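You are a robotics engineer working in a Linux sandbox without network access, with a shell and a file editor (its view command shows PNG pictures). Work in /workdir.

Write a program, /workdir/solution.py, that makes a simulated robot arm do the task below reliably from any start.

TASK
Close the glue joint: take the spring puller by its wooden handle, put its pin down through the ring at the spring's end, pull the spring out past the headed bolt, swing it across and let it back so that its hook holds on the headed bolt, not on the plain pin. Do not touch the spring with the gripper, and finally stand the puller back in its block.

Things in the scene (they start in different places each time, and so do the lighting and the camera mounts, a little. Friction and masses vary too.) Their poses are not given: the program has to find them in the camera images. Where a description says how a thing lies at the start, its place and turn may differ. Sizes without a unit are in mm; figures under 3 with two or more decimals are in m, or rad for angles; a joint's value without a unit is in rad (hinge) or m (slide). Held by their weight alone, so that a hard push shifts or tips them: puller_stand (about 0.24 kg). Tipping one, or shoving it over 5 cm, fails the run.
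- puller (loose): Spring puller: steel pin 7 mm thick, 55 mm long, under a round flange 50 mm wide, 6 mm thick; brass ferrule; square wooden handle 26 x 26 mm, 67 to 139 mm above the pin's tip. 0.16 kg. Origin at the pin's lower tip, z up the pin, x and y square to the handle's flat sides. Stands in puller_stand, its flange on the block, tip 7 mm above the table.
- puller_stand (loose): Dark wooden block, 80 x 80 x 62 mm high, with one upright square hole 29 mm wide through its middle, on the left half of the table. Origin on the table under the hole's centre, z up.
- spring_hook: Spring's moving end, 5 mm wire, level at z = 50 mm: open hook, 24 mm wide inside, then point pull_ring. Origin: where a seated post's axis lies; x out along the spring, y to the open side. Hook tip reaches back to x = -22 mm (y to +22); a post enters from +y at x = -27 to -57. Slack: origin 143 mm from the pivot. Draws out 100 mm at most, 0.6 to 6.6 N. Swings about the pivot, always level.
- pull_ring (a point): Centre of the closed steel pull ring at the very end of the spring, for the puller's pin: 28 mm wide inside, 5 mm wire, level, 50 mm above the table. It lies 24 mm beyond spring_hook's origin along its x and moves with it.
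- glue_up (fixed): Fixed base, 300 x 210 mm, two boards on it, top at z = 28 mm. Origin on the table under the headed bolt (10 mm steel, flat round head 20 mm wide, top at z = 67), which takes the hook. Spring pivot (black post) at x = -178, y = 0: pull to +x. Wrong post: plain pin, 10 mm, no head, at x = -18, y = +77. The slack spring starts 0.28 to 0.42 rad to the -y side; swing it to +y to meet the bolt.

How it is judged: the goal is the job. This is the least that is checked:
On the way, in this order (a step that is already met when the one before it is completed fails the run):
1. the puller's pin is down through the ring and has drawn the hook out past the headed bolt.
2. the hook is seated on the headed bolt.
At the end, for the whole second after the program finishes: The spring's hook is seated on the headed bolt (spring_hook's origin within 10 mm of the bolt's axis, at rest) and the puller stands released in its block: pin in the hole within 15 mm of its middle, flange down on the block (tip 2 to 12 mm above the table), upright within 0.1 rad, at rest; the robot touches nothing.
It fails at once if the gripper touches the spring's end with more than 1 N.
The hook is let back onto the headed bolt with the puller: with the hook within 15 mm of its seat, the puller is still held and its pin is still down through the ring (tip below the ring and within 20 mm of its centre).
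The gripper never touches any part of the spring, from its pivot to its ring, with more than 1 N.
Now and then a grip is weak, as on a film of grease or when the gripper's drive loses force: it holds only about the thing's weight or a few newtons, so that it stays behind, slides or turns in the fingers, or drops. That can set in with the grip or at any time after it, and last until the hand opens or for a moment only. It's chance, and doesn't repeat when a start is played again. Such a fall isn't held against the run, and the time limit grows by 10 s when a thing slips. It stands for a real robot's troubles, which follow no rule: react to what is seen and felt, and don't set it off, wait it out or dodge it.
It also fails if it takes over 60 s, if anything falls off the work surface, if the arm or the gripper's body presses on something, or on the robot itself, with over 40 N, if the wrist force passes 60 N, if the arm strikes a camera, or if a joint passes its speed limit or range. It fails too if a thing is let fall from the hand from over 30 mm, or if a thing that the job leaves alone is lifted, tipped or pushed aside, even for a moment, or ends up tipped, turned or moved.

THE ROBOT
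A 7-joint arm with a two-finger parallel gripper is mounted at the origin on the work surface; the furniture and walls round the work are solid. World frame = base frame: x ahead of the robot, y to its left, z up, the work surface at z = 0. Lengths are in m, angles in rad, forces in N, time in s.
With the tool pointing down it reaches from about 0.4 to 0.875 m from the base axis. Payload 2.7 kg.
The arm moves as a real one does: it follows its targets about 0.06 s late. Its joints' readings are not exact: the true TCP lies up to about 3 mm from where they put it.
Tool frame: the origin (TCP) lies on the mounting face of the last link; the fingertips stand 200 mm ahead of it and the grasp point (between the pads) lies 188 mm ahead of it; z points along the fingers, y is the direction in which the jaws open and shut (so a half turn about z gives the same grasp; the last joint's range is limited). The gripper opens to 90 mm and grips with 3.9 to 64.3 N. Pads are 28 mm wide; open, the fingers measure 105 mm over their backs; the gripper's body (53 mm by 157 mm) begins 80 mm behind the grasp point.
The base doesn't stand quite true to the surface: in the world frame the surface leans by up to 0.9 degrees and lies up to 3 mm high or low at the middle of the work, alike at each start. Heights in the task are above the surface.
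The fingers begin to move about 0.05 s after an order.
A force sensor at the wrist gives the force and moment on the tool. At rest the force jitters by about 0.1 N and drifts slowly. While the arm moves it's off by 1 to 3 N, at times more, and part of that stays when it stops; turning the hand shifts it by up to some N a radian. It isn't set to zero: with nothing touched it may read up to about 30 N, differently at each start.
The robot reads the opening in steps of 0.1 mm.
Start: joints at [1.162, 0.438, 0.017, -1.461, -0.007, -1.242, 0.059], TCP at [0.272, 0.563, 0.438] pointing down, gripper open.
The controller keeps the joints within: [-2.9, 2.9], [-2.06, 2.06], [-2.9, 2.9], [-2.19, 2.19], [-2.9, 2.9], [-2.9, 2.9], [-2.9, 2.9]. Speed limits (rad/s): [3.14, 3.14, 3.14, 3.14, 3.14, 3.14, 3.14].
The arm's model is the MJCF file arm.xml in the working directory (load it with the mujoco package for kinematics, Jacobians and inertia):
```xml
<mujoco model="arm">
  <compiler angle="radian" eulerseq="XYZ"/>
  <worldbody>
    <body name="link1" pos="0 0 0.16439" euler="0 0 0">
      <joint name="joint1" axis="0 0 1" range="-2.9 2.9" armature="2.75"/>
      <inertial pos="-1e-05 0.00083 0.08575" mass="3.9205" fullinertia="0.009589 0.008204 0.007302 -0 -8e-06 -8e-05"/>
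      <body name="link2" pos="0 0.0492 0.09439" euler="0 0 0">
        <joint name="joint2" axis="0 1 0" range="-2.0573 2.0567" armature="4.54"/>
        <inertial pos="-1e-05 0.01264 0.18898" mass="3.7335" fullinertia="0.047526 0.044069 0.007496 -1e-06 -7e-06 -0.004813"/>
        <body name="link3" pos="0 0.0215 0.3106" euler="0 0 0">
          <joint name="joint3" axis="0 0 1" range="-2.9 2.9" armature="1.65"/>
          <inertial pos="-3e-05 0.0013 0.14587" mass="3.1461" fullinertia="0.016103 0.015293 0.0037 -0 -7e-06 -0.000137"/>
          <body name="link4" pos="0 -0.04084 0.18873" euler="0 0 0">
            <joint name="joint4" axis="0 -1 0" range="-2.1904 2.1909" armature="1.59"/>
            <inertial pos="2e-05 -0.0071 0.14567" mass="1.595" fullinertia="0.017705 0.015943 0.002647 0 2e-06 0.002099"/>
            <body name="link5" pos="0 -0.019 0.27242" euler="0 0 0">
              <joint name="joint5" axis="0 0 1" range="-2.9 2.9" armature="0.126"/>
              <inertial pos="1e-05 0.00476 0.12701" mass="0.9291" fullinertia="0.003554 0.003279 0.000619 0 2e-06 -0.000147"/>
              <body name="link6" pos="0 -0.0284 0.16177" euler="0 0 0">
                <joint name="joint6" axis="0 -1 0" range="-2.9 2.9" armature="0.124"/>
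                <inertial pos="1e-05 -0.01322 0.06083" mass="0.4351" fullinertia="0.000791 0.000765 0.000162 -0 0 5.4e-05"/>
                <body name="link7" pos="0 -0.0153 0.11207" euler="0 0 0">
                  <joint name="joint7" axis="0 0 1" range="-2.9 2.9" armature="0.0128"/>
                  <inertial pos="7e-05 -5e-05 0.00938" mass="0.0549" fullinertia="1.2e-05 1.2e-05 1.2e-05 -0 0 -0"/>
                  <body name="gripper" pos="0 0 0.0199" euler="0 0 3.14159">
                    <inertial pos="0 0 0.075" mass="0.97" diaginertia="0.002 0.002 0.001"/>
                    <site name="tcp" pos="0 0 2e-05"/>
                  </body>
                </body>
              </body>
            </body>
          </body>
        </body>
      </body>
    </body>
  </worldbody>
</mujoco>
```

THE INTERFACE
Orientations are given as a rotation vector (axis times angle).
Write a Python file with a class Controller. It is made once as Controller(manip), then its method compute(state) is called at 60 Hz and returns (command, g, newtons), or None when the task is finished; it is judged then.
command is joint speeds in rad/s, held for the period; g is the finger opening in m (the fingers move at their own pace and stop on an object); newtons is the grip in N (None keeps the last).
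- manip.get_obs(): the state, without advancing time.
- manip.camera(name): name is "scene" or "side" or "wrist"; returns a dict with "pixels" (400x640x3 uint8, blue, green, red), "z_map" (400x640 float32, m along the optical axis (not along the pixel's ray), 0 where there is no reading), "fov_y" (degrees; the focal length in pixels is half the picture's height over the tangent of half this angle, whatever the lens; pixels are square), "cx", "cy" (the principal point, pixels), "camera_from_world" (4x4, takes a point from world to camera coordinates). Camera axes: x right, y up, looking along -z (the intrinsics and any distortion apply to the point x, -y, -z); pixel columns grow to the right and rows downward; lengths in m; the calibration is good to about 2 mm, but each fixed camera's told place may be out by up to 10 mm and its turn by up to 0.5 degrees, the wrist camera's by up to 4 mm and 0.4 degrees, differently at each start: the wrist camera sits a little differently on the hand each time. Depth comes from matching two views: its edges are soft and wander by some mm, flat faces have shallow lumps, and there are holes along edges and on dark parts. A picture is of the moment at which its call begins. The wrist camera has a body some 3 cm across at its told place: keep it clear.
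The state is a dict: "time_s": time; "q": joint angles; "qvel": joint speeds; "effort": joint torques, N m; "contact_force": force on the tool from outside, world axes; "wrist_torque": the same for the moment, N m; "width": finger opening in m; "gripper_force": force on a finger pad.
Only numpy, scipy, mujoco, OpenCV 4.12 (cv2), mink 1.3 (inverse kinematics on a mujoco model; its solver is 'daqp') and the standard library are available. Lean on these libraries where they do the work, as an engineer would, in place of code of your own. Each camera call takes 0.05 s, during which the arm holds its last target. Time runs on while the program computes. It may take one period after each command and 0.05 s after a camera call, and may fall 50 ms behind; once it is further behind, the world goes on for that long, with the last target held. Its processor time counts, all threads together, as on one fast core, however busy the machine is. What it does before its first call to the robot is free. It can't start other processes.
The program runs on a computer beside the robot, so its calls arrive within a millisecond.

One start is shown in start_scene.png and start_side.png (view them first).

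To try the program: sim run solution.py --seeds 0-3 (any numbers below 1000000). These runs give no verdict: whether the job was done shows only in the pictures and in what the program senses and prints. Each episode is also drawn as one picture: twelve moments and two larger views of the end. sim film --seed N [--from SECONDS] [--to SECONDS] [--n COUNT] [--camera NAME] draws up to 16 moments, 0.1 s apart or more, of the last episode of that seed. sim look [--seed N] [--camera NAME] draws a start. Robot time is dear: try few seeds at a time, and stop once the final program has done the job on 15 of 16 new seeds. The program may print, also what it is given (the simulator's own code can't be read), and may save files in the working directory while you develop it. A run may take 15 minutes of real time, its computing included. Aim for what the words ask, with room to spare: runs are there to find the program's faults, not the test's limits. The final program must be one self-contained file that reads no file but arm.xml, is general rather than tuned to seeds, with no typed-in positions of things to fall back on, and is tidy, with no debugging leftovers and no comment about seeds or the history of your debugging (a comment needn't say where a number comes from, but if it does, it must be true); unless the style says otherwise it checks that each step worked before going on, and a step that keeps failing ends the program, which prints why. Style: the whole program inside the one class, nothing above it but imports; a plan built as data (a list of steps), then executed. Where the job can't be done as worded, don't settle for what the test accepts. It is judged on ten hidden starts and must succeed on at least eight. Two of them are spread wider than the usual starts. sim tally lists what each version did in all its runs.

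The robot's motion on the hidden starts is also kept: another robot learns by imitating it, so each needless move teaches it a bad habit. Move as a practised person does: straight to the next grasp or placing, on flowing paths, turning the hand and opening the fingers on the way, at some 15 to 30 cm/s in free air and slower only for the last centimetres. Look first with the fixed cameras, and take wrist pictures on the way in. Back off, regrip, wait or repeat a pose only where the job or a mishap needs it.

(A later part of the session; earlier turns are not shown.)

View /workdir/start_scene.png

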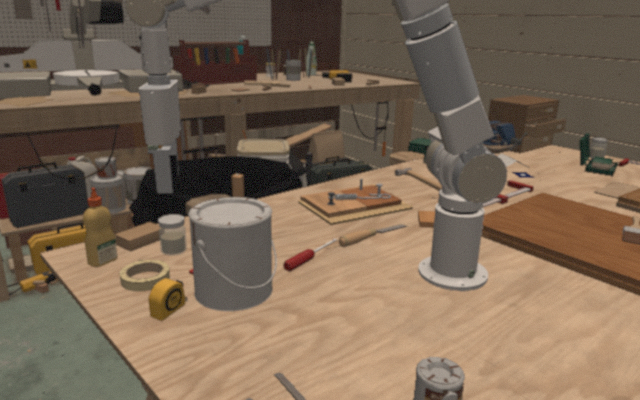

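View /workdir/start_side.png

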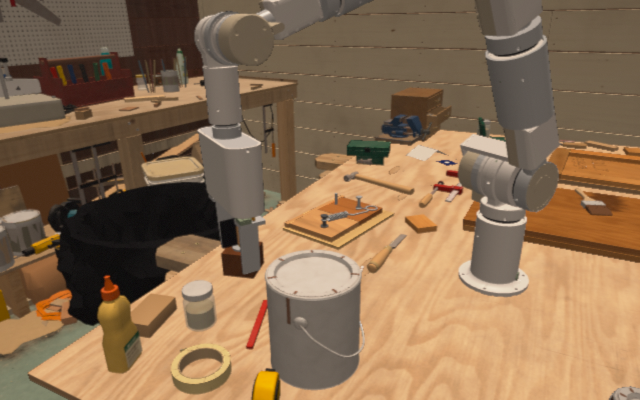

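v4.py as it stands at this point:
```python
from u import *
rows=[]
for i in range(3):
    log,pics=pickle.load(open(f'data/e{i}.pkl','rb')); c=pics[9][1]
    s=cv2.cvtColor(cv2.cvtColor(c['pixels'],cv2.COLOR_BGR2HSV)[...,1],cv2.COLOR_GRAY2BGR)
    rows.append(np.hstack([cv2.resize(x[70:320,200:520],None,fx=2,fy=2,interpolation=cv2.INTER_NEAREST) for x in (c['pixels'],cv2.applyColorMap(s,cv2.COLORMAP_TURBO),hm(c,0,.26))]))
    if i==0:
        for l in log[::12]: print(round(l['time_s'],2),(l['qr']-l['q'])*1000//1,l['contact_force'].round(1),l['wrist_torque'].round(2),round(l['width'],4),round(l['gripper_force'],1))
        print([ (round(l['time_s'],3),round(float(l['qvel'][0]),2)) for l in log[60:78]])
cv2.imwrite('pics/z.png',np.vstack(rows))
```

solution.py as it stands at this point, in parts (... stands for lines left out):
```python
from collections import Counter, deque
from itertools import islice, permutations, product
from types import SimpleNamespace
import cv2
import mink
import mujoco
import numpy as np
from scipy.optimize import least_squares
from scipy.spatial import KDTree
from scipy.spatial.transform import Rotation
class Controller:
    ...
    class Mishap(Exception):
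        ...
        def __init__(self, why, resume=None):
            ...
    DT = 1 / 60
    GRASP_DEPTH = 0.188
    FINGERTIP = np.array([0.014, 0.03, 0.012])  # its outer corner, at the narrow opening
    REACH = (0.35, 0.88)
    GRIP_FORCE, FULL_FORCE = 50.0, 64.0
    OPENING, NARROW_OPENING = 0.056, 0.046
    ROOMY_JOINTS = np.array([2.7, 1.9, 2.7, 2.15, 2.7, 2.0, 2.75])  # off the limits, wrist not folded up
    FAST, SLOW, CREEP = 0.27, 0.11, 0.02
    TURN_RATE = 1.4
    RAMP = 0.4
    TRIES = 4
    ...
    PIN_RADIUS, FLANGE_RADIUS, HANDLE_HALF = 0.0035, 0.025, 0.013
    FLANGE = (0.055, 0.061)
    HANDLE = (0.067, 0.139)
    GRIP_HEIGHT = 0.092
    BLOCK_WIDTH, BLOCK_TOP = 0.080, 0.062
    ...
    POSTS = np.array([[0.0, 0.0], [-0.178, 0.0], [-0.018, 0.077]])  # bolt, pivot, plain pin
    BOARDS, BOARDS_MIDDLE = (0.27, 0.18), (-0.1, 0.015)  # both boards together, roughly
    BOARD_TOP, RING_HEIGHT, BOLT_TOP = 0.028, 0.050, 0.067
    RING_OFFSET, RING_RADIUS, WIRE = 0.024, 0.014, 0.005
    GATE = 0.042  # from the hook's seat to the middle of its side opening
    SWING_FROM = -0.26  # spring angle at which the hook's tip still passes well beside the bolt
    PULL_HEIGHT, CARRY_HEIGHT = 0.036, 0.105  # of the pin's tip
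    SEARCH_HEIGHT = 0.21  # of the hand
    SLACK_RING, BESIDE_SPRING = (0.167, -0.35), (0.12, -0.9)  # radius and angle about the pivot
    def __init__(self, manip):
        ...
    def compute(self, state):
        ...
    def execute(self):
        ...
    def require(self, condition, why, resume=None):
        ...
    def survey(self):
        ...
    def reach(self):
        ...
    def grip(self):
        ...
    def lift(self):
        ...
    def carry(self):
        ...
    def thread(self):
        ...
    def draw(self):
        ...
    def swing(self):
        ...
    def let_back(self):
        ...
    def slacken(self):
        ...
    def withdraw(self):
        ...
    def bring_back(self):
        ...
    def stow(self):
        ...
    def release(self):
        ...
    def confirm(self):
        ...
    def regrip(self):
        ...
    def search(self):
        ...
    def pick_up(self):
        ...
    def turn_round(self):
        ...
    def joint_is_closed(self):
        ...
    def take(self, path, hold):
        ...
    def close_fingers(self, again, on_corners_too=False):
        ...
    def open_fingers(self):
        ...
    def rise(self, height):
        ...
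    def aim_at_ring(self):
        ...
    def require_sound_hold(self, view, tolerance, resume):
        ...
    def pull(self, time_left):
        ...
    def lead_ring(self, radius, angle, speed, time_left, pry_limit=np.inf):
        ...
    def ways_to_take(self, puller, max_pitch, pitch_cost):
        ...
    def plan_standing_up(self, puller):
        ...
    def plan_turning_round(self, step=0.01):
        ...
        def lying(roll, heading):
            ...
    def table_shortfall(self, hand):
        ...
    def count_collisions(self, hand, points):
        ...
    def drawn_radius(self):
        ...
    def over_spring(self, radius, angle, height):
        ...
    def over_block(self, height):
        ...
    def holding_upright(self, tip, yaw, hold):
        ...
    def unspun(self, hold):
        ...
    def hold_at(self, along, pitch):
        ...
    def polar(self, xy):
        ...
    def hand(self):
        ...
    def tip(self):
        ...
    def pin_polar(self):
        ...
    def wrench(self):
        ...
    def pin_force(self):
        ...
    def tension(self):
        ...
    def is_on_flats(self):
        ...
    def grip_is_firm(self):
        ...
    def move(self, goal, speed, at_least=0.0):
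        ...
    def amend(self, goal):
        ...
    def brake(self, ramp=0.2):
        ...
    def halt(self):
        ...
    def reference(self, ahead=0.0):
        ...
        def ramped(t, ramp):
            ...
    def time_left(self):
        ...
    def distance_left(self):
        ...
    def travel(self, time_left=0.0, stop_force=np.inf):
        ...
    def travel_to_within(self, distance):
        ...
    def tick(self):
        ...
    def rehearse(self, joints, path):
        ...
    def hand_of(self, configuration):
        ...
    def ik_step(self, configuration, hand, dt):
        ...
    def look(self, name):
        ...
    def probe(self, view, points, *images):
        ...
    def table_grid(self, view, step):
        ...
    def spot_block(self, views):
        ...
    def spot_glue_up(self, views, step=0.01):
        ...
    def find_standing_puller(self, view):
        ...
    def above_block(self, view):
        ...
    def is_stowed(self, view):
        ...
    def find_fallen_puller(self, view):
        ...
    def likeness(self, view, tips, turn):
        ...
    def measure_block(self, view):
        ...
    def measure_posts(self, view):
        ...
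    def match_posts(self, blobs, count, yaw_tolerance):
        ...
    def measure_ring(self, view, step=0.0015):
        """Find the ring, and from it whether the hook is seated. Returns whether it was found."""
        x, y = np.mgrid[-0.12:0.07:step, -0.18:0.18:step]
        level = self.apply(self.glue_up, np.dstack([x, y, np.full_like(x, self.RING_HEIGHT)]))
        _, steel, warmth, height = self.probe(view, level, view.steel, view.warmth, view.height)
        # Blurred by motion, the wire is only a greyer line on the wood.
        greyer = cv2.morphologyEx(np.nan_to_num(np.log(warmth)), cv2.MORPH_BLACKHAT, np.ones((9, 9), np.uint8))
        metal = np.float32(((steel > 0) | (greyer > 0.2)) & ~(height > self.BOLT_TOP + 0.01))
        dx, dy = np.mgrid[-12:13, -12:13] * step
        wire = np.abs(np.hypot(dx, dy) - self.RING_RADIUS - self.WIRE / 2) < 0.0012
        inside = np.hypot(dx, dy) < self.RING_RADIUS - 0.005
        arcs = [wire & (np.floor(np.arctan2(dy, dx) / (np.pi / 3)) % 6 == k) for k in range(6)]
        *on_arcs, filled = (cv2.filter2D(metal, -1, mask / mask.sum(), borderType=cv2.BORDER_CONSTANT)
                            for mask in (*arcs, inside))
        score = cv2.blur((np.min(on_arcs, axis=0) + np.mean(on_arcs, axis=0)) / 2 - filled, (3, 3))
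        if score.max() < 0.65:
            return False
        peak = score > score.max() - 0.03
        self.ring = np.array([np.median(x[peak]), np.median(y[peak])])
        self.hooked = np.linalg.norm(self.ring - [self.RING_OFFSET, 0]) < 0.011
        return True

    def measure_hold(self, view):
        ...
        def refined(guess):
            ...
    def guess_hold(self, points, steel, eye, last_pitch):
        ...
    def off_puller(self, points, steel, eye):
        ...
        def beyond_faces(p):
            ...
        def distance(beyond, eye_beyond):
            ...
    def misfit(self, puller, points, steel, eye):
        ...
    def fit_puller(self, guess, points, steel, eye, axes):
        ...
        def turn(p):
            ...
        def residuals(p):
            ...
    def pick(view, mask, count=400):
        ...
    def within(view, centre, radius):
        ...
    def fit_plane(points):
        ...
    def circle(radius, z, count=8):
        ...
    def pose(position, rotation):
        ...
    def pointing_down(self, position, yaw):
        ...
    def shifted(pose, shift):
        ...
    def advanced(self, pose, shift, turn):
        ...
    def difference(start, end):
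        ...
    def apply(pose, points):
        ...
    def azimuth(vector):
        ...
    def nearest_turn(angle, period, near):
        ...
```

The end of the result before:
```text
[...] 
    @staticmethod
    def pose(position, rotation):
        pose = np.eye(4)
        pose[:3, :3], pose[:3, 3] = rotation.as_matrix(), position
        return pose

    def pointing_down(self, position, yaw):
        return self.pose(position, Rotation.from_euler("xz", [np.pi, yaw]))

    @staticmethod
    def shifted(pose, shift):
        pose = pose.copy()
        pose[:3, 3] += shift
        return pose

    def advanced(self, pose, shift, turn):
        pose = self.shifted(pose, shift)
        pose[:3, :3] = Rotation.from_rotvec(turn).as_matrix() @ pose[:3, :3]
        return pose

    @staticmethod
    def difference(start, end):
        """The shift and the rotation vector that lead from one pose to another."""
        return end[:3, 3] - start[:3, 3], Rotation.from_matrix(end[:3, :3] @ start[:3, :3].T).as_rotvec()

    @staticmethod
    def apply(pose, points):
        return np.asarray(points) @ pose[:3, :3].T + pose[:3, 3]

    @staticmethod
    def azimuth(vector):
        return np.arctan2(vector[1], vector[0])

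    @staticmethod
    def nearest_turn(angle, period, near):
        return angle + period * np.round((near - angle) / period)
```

```bash
cd /workdir; sed -i 's/\[self.RING_OFFSET, 0\]) < 0.011/[self.RING_OFFSET, 0]) < 0.015/' solution.py; python show.py 290737 22.5 22.7 25.6 26.8 4
```

```text
17 810 (array([605.3, 132.8,  30.3]), array([176.8,  81.3, -75.7])) [0.975]
25.60 pick up    [576. 229.  28.] v0.00 r184 th3.03 [-0.2 -0.2  0.7] [ 0.3   0.11 -0.01] 46.1 0.0
25.67 pick up    [576. 228.  26.] v0.04 r183 th3.03 [ 0.2 -0.   0.4] [ 0.29  0.12 -0.01] 46.1 0.0
25.73 pick up    [576. 227.  24.] v0.04 r182 th3.03 [-0.4 -0.   0.4] [ 0.3   0.13 -0.  ] 46.1 0.0
25.80 pick up    [577. 226.  22.] v0.03 r181 th3.03 [-0.3  0.   0.1] [ 0.29  0.12 -0.01] 46.1 0.0
25.87 pick up    [577. 225.  21.] v0.02 r180 th3.02 [ 0.4 -0.1 -0.3] [ 0.3   0.12 -0.01] 46.1 0.0
25.93 pick up    [577. 225.  21.] v0.01 r180 th3.02 [ 0.3 -0.2 -0. ] [ 0.29  0.13 -0.  ] 46.1 0.0
26.00 pick up    [577. 225.  21.] v0.00 r180 th3.02 [0.3 0.  0.2] [0.29 0.13 0.01] 46.1 0.0
26.07 pick up    [577. 225.  21.] v0.00 r180 th3.02 [0.3 0.  0.2] [ 0.3   0.13 -0.  ] 41.9 0.0
26.13 pick up    [577. 225.  21.] v0.00 r180 th3.02 [0.2 0.1 0.2] [ 0.3   0.13 -0.  ] 35.0 0.0
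26.20 pick up    [577. 225.  21.] v0.00 r180 th3.02 [ 0.7 -0.1  0.4] [0.28 0.02 0.06] 27.1 0.2
26.27 pick up    [577. 225.  21.] v0.00 r180 th3.02 [-0.1 -0.2  0.3] [ 0.25  0.13 -0.  ] 25.8 49.8
26.33 pick up    [577. 225.  21.] v0.00 r180 th3.02 [-0.  -0.   0.5] [0.25 0.12 0.  ] 25.8 49.8
26.40 pick up    [577. 225.  21.] v0.00 r180 th3.02 [-0.  -0.2  0.3] [ 0.25  0.13 -0.  ] 25.8 49.8
26.47 pick up    [577. 225.  21.] v0.00 r180 th3.02 [ 0.2 -0.2  0.2] [0.29 0.11 0.01] 25.9 7.9
26.53 pick up    [577. 225.  22.] v0.02 r180 th3.02 [ 0.5 -0.1 -1.7] [0.42 0.08 0.05] 25.9 5.4
26.60 pick up    [576. 223.  28.] v0.09 r178 th3.03 [ 0.1  0.5 -2. ] [0.4  0.09 0.04] 25.9 5.3
26.67 pick up    [574. 222.  37.] v0.15 r176 th3.04 [ 1.3  0.4 -0.9] [ 0.37  0.14 -0.  ] 25.9 5.3
26.73 search     [574. 222.  51.] v0.21 r176 th3.04 [-0.8  0.8 -1.9] [ 0.33  0.13 -0.01] 16.1 0.0
26.80 search     [575. 222.  68.] v0.26 r176 th3.03 [-0.4 -1.   1.5] [ 0.29  0.12 -0.  ] 6.4 0.0
```

```bash
cd /workdir; md5sum solution.py; sim run solution.py --seeds 100-107
```

```text
bedc6ffe3449f051ee3ac888d530d6aa  solution.py
seed 100: ran (15.51 s, 0.06 s of it while the program computed)
  peaks (forces smoothed over 0.04 s; joint_speed as a share of its limit): {'wrist_N': 10.47, 'joint_speed': 0.39}
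  printed:
    Done: the hook is on the headed bolt and the puller stands in its block.
seed 101: ran (14.67 s, 0.06 s of it while the program computed)
  peaks (forces smoothed over 0.04 s; joint_speed as a share of its limit): {'wrist_N': 9.04, 'joint_speed': 0.18}
  printed:
    Done: the hook is on the headed bolt and the puller stands in its block.
seed 102: ran (14.47 s, 0.07 s of it while the program computed)
  peaks (forces smoothed over 0.04 s; joint_speed as a share of its limit): {'wrist_N': 11.86, 'joint_speed': 0.19}
  printed:
    Done: the hook is on the headed bolt and the puller stands in its block.
seed 103: ran (16.63 s, 0.05 s of it while the program computed)
  peaks (forces smoothed over 0.04 s; joint_speed as a share of its limit): {'wrist_N': 22.65, 'joint_speed': 0.38}
  printed:
    3.2 s, 'lift': the grip has gone weak; going on from 'stow'
    Done: the hook is on the headed bolt and the puller stands in its block.
seed 104: ran (14.9 s, 0.07 s of it while the program computed)
  peaks (forces smoothed over 0.04 s; joint_speed as a share of its limit): {'wrist_N': 10.17, 'joint_speed': 0.18}
  printed:
    Done: the hook is on the headed bolt and the puller stands in its block.
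seed 105: ran (15.05 s)
  peaks (forces smoothed over 0.04 s; joint_speed as a share of its limit): {'wrist_N': 9.32, 'joint_speed': 0.44}
  printed:
    Done: the hook is on the headed bolt and the puller stands in its block.
seed 106: ran (15.41 s, 0.06 s of it while the program computed)
  peaks (forces smoothed over 0.04 s; joint_speed as a share of its limit): {'wrist_N': 10.08, 'joint_speed': 0.2}
  printed:
    Done: the hook is on the headed bolt and the puller stands in its block.
seed 107: ran (15.22 s, 0.07 s of it while the program computed)
  peaks (forces smoothed over 0.04 s; joint_speed as a share of its limit): {'wrist_N': 9.45, 'joint_speed': 0.19}
  printed:
    Done: the hook is on the headed bolt and the puller stands in its block.
seed 100 drawn, picture: /workdir/pics/film_47_100.png
seed 101 drawn, picture: /workdir/pics/film_47_101.png
seed 102 drawn, picture: /workdir/pics/film_47_102.png
seed 103 drawn, picture: /workdir/pics/film_47_103.png
seed 104 drawn, picture: /workdir/pics/film_47_104.png
seed 105 drawn, picture: /workdir/pics/film_47_105.png
seed 106 drawn, picture: /workdir/pics/film_47_106.png
seed 107 drawn, picture: /workdir/pics/film_47_107.png
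8 run
```

```bash
cd /workdir; sim run solution.py --seeds 108-115 | grep -v drawn; python - <<'E'
import cv2,glob,numpy as np
I=[]
for s in range(100,116):
    im=cv2.imread(glob.glob(f'pics/film_*_{s}.png')[0])[675+140:675+330,600+140:600+400]; im=cv2.resize(im,None,fx=1.9,fy=1.9,interpolation=cv2.INTER_CUBIC); cv2.putText(im,str(s),(5,25),0,.8,(0,255,255),2); I.append(im)
cv2.imwrite('pics/z.png',np.vstack([np.hstack(I[k:k+4]) for k in range(0,16,4)]))
E
```

View /workdir/pics/z.png

```text
seed 108: ran (14.86 s, 0.06 s of it while the program computed)
  peaks (forces smoothed over 0.04 s; joint_speed as a share of its limit): {'wrist_N': 7.3, 'joint_speed': 0.44}
  printed:
    Done: the hook is on the headed bolt and the puller stands in its block.
seed 109: ran (14.59 s, 0.06 s of it while the program computed)
  peaks (forces smoothed over 0.04 s; joint_speed as a share of its limit): {'wrist_N': 9.04, 'joint_speed': 0.39}
  printed:
    Done: the hook is on the headed bolt and the puller stands in its block.
seed 110: ran (16.1 s, 0.07 s of it while the program computed)
  peaks (forces smoothed over 0.04 s; joint_speed as a share of its limit): {'wrist_N': 8.83, 'joint_speed': 0.44}
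  printed:
    Done: the hook is on the headed bolt and the puller stands in its block.
seed 111: ran (15.3 s, 0.07 s of it while the program computed)
  peaks (forces smoothed over 0.04 s; joint_speed as a share of its limit): {'wrist_N': 16.9, 'joint_speed': 0.22}
  printed:
    Done: the hook is on the headed bolt and the puller stands in its block.
seed 112: ran (15.26 s, 0.06 s of it while the program computed)
  peaks (forces smoothed over 0.04 s; joint_speed as a share of its limit): {'wrist_N': 9.84, 'joint_speed': 0.29}
  printed:
    Done: the hook is on the headed bolt and the puller stands in its block.
seed 113: ran (16.11 s, 0.06 s of it while the program computed)
  peaks (forces smoothed over 0.04 s; joint_speed as a share of its limit): {'wrist_N': 7.69, 'joint_speed': 0.43}
  printed:
    Done: the hook is on the headed bolt and the puller stands in its block.
seed 114: ran (14.83 s)
  peaks (forces smoothed over 0.04 s; joint_speed as a share of its limit): {'wrist_N': 11.04, 'joint_speed': 0.26}
  printed:
    Done: the hook is on the headed bolt and the puller stands in its block.
seed 115: ran (15.88 s, 0.05 s of it while the program computed)
  peaks (forces smoothed over 0.04 s; joint_speed as a share of its limit): {'wrist_N': 6.86, 'joint_speed': 0.45}
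  printed:
    Done: the hook is on the headed bolt and the puller stands in its block.
8 run
```

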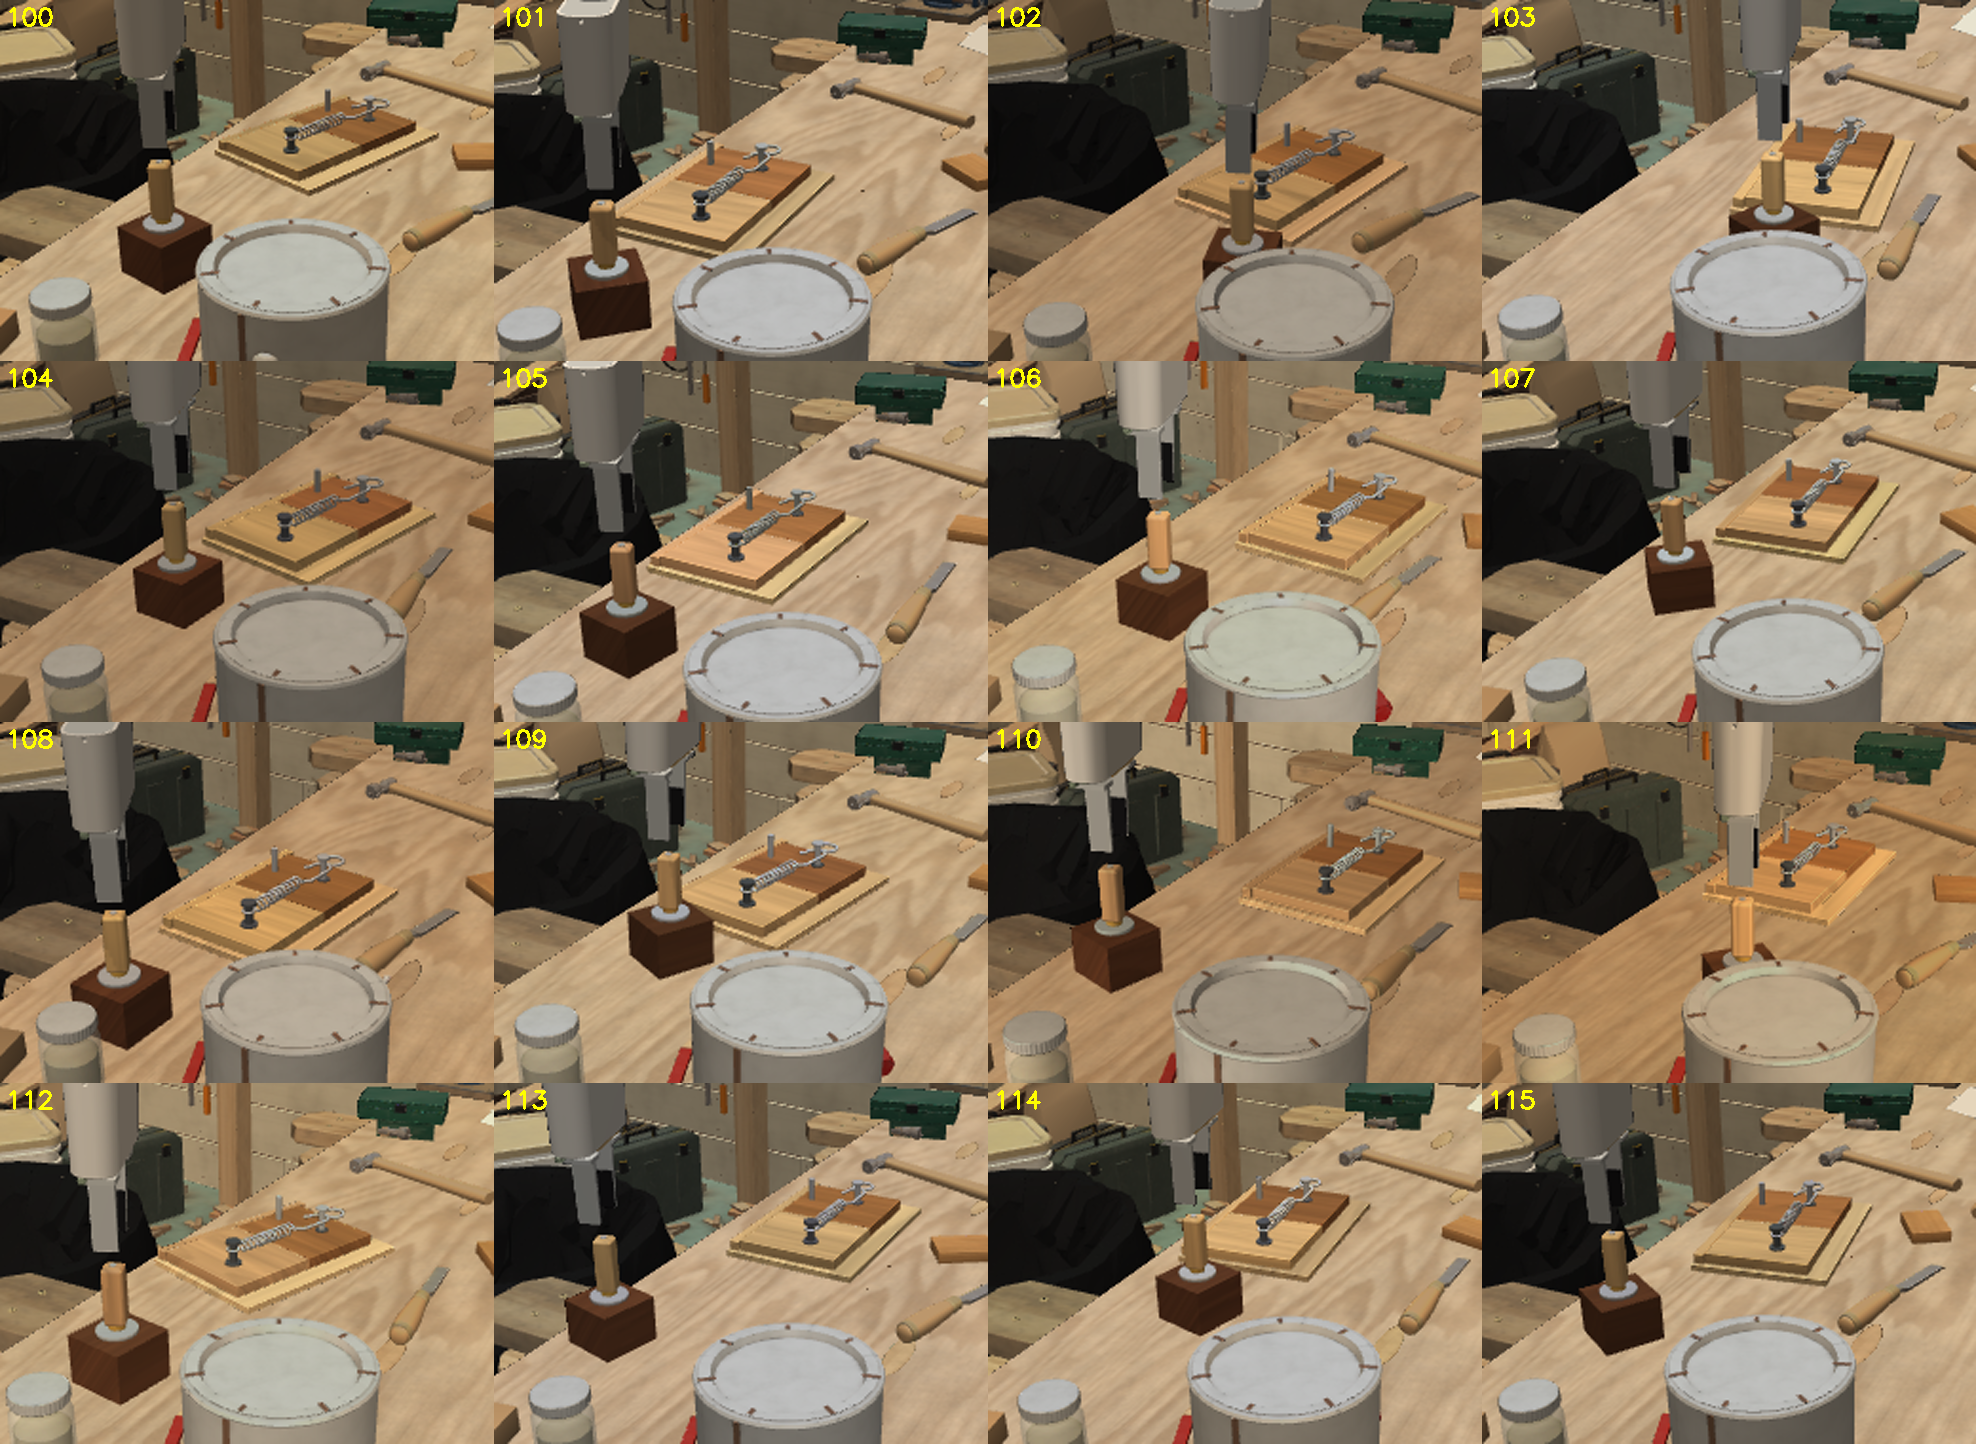

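```bash
cd /workdir; md5sum solution.py; sim tally; grep -niE "seed|debug|pickle|open\(" solution.py; mkdir -p dev && for f in *.py *.sh; do [ $f = solution.py ] || mv $f dev/; done; rm -rf data __pycache__; ls
```

```text
bedc6ffe3449f051ee3ac888d530d6aa  solution.py
version 1, cap.py: 6 runs, on seeds 0-5; peak wrist force 0 N, highest fall 0 mm, largest shift of a thing to be left alone 0 mm
version 2, explore.py: 3 runs, on seeds 0-2; peak wrist force 5 N, highest fall 0 mm, largest shift of a thing to be left alone 0 mm
version 3, dev.py: 4 runs, on seeds 0-3; peak wrist force 10 N, highest fall 0 mm, largest shift of a thing to be left alone 0 mm
version 4, devf.py: 4 runs, on seeds 0-3; peak wrist force 11 N, highest fall 92 mm, largest shift of a thing to be left alone 0 mm
version 5, devf.py: 6 runs, on seeds 0-5; peak wrist force 61 N, highest fall 48 mm, largest shift of a thing to be left alone 0 mm
version 6, devf.py: 3 runs, on seeds 0-1,5; peak wrist force 33 N, highest fall 50 mm, largest shift of a thing to be left alone 47 mm
version 7, devf.py: 6 runs, on seeds 6-11; peak wrist force 48 N, highest fall 81 mm, largest shift of a thing to be left alone 61 mm
version 8, dev.py: 4 runs, on seeds 12-15; peak wrist force 15 N, highest fall 0 mm, largest shift of a thing to be left alone 0 mm
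version 9, devf.py: 3 runs, on seeds 2,5,10; peak wrist force 13 N, highest fall 89 mm, largest shift of a thing to be left alone 0 mm
version 10, solution.py as it stands: 16 runs, on seeds 100-115; peak wrist force 23 N, highest fall 0 mm, largest shift of a thing to be left alone 0 mm
arm.xml
dev
pics
solution.py
start_scene.png
start_side.png
```

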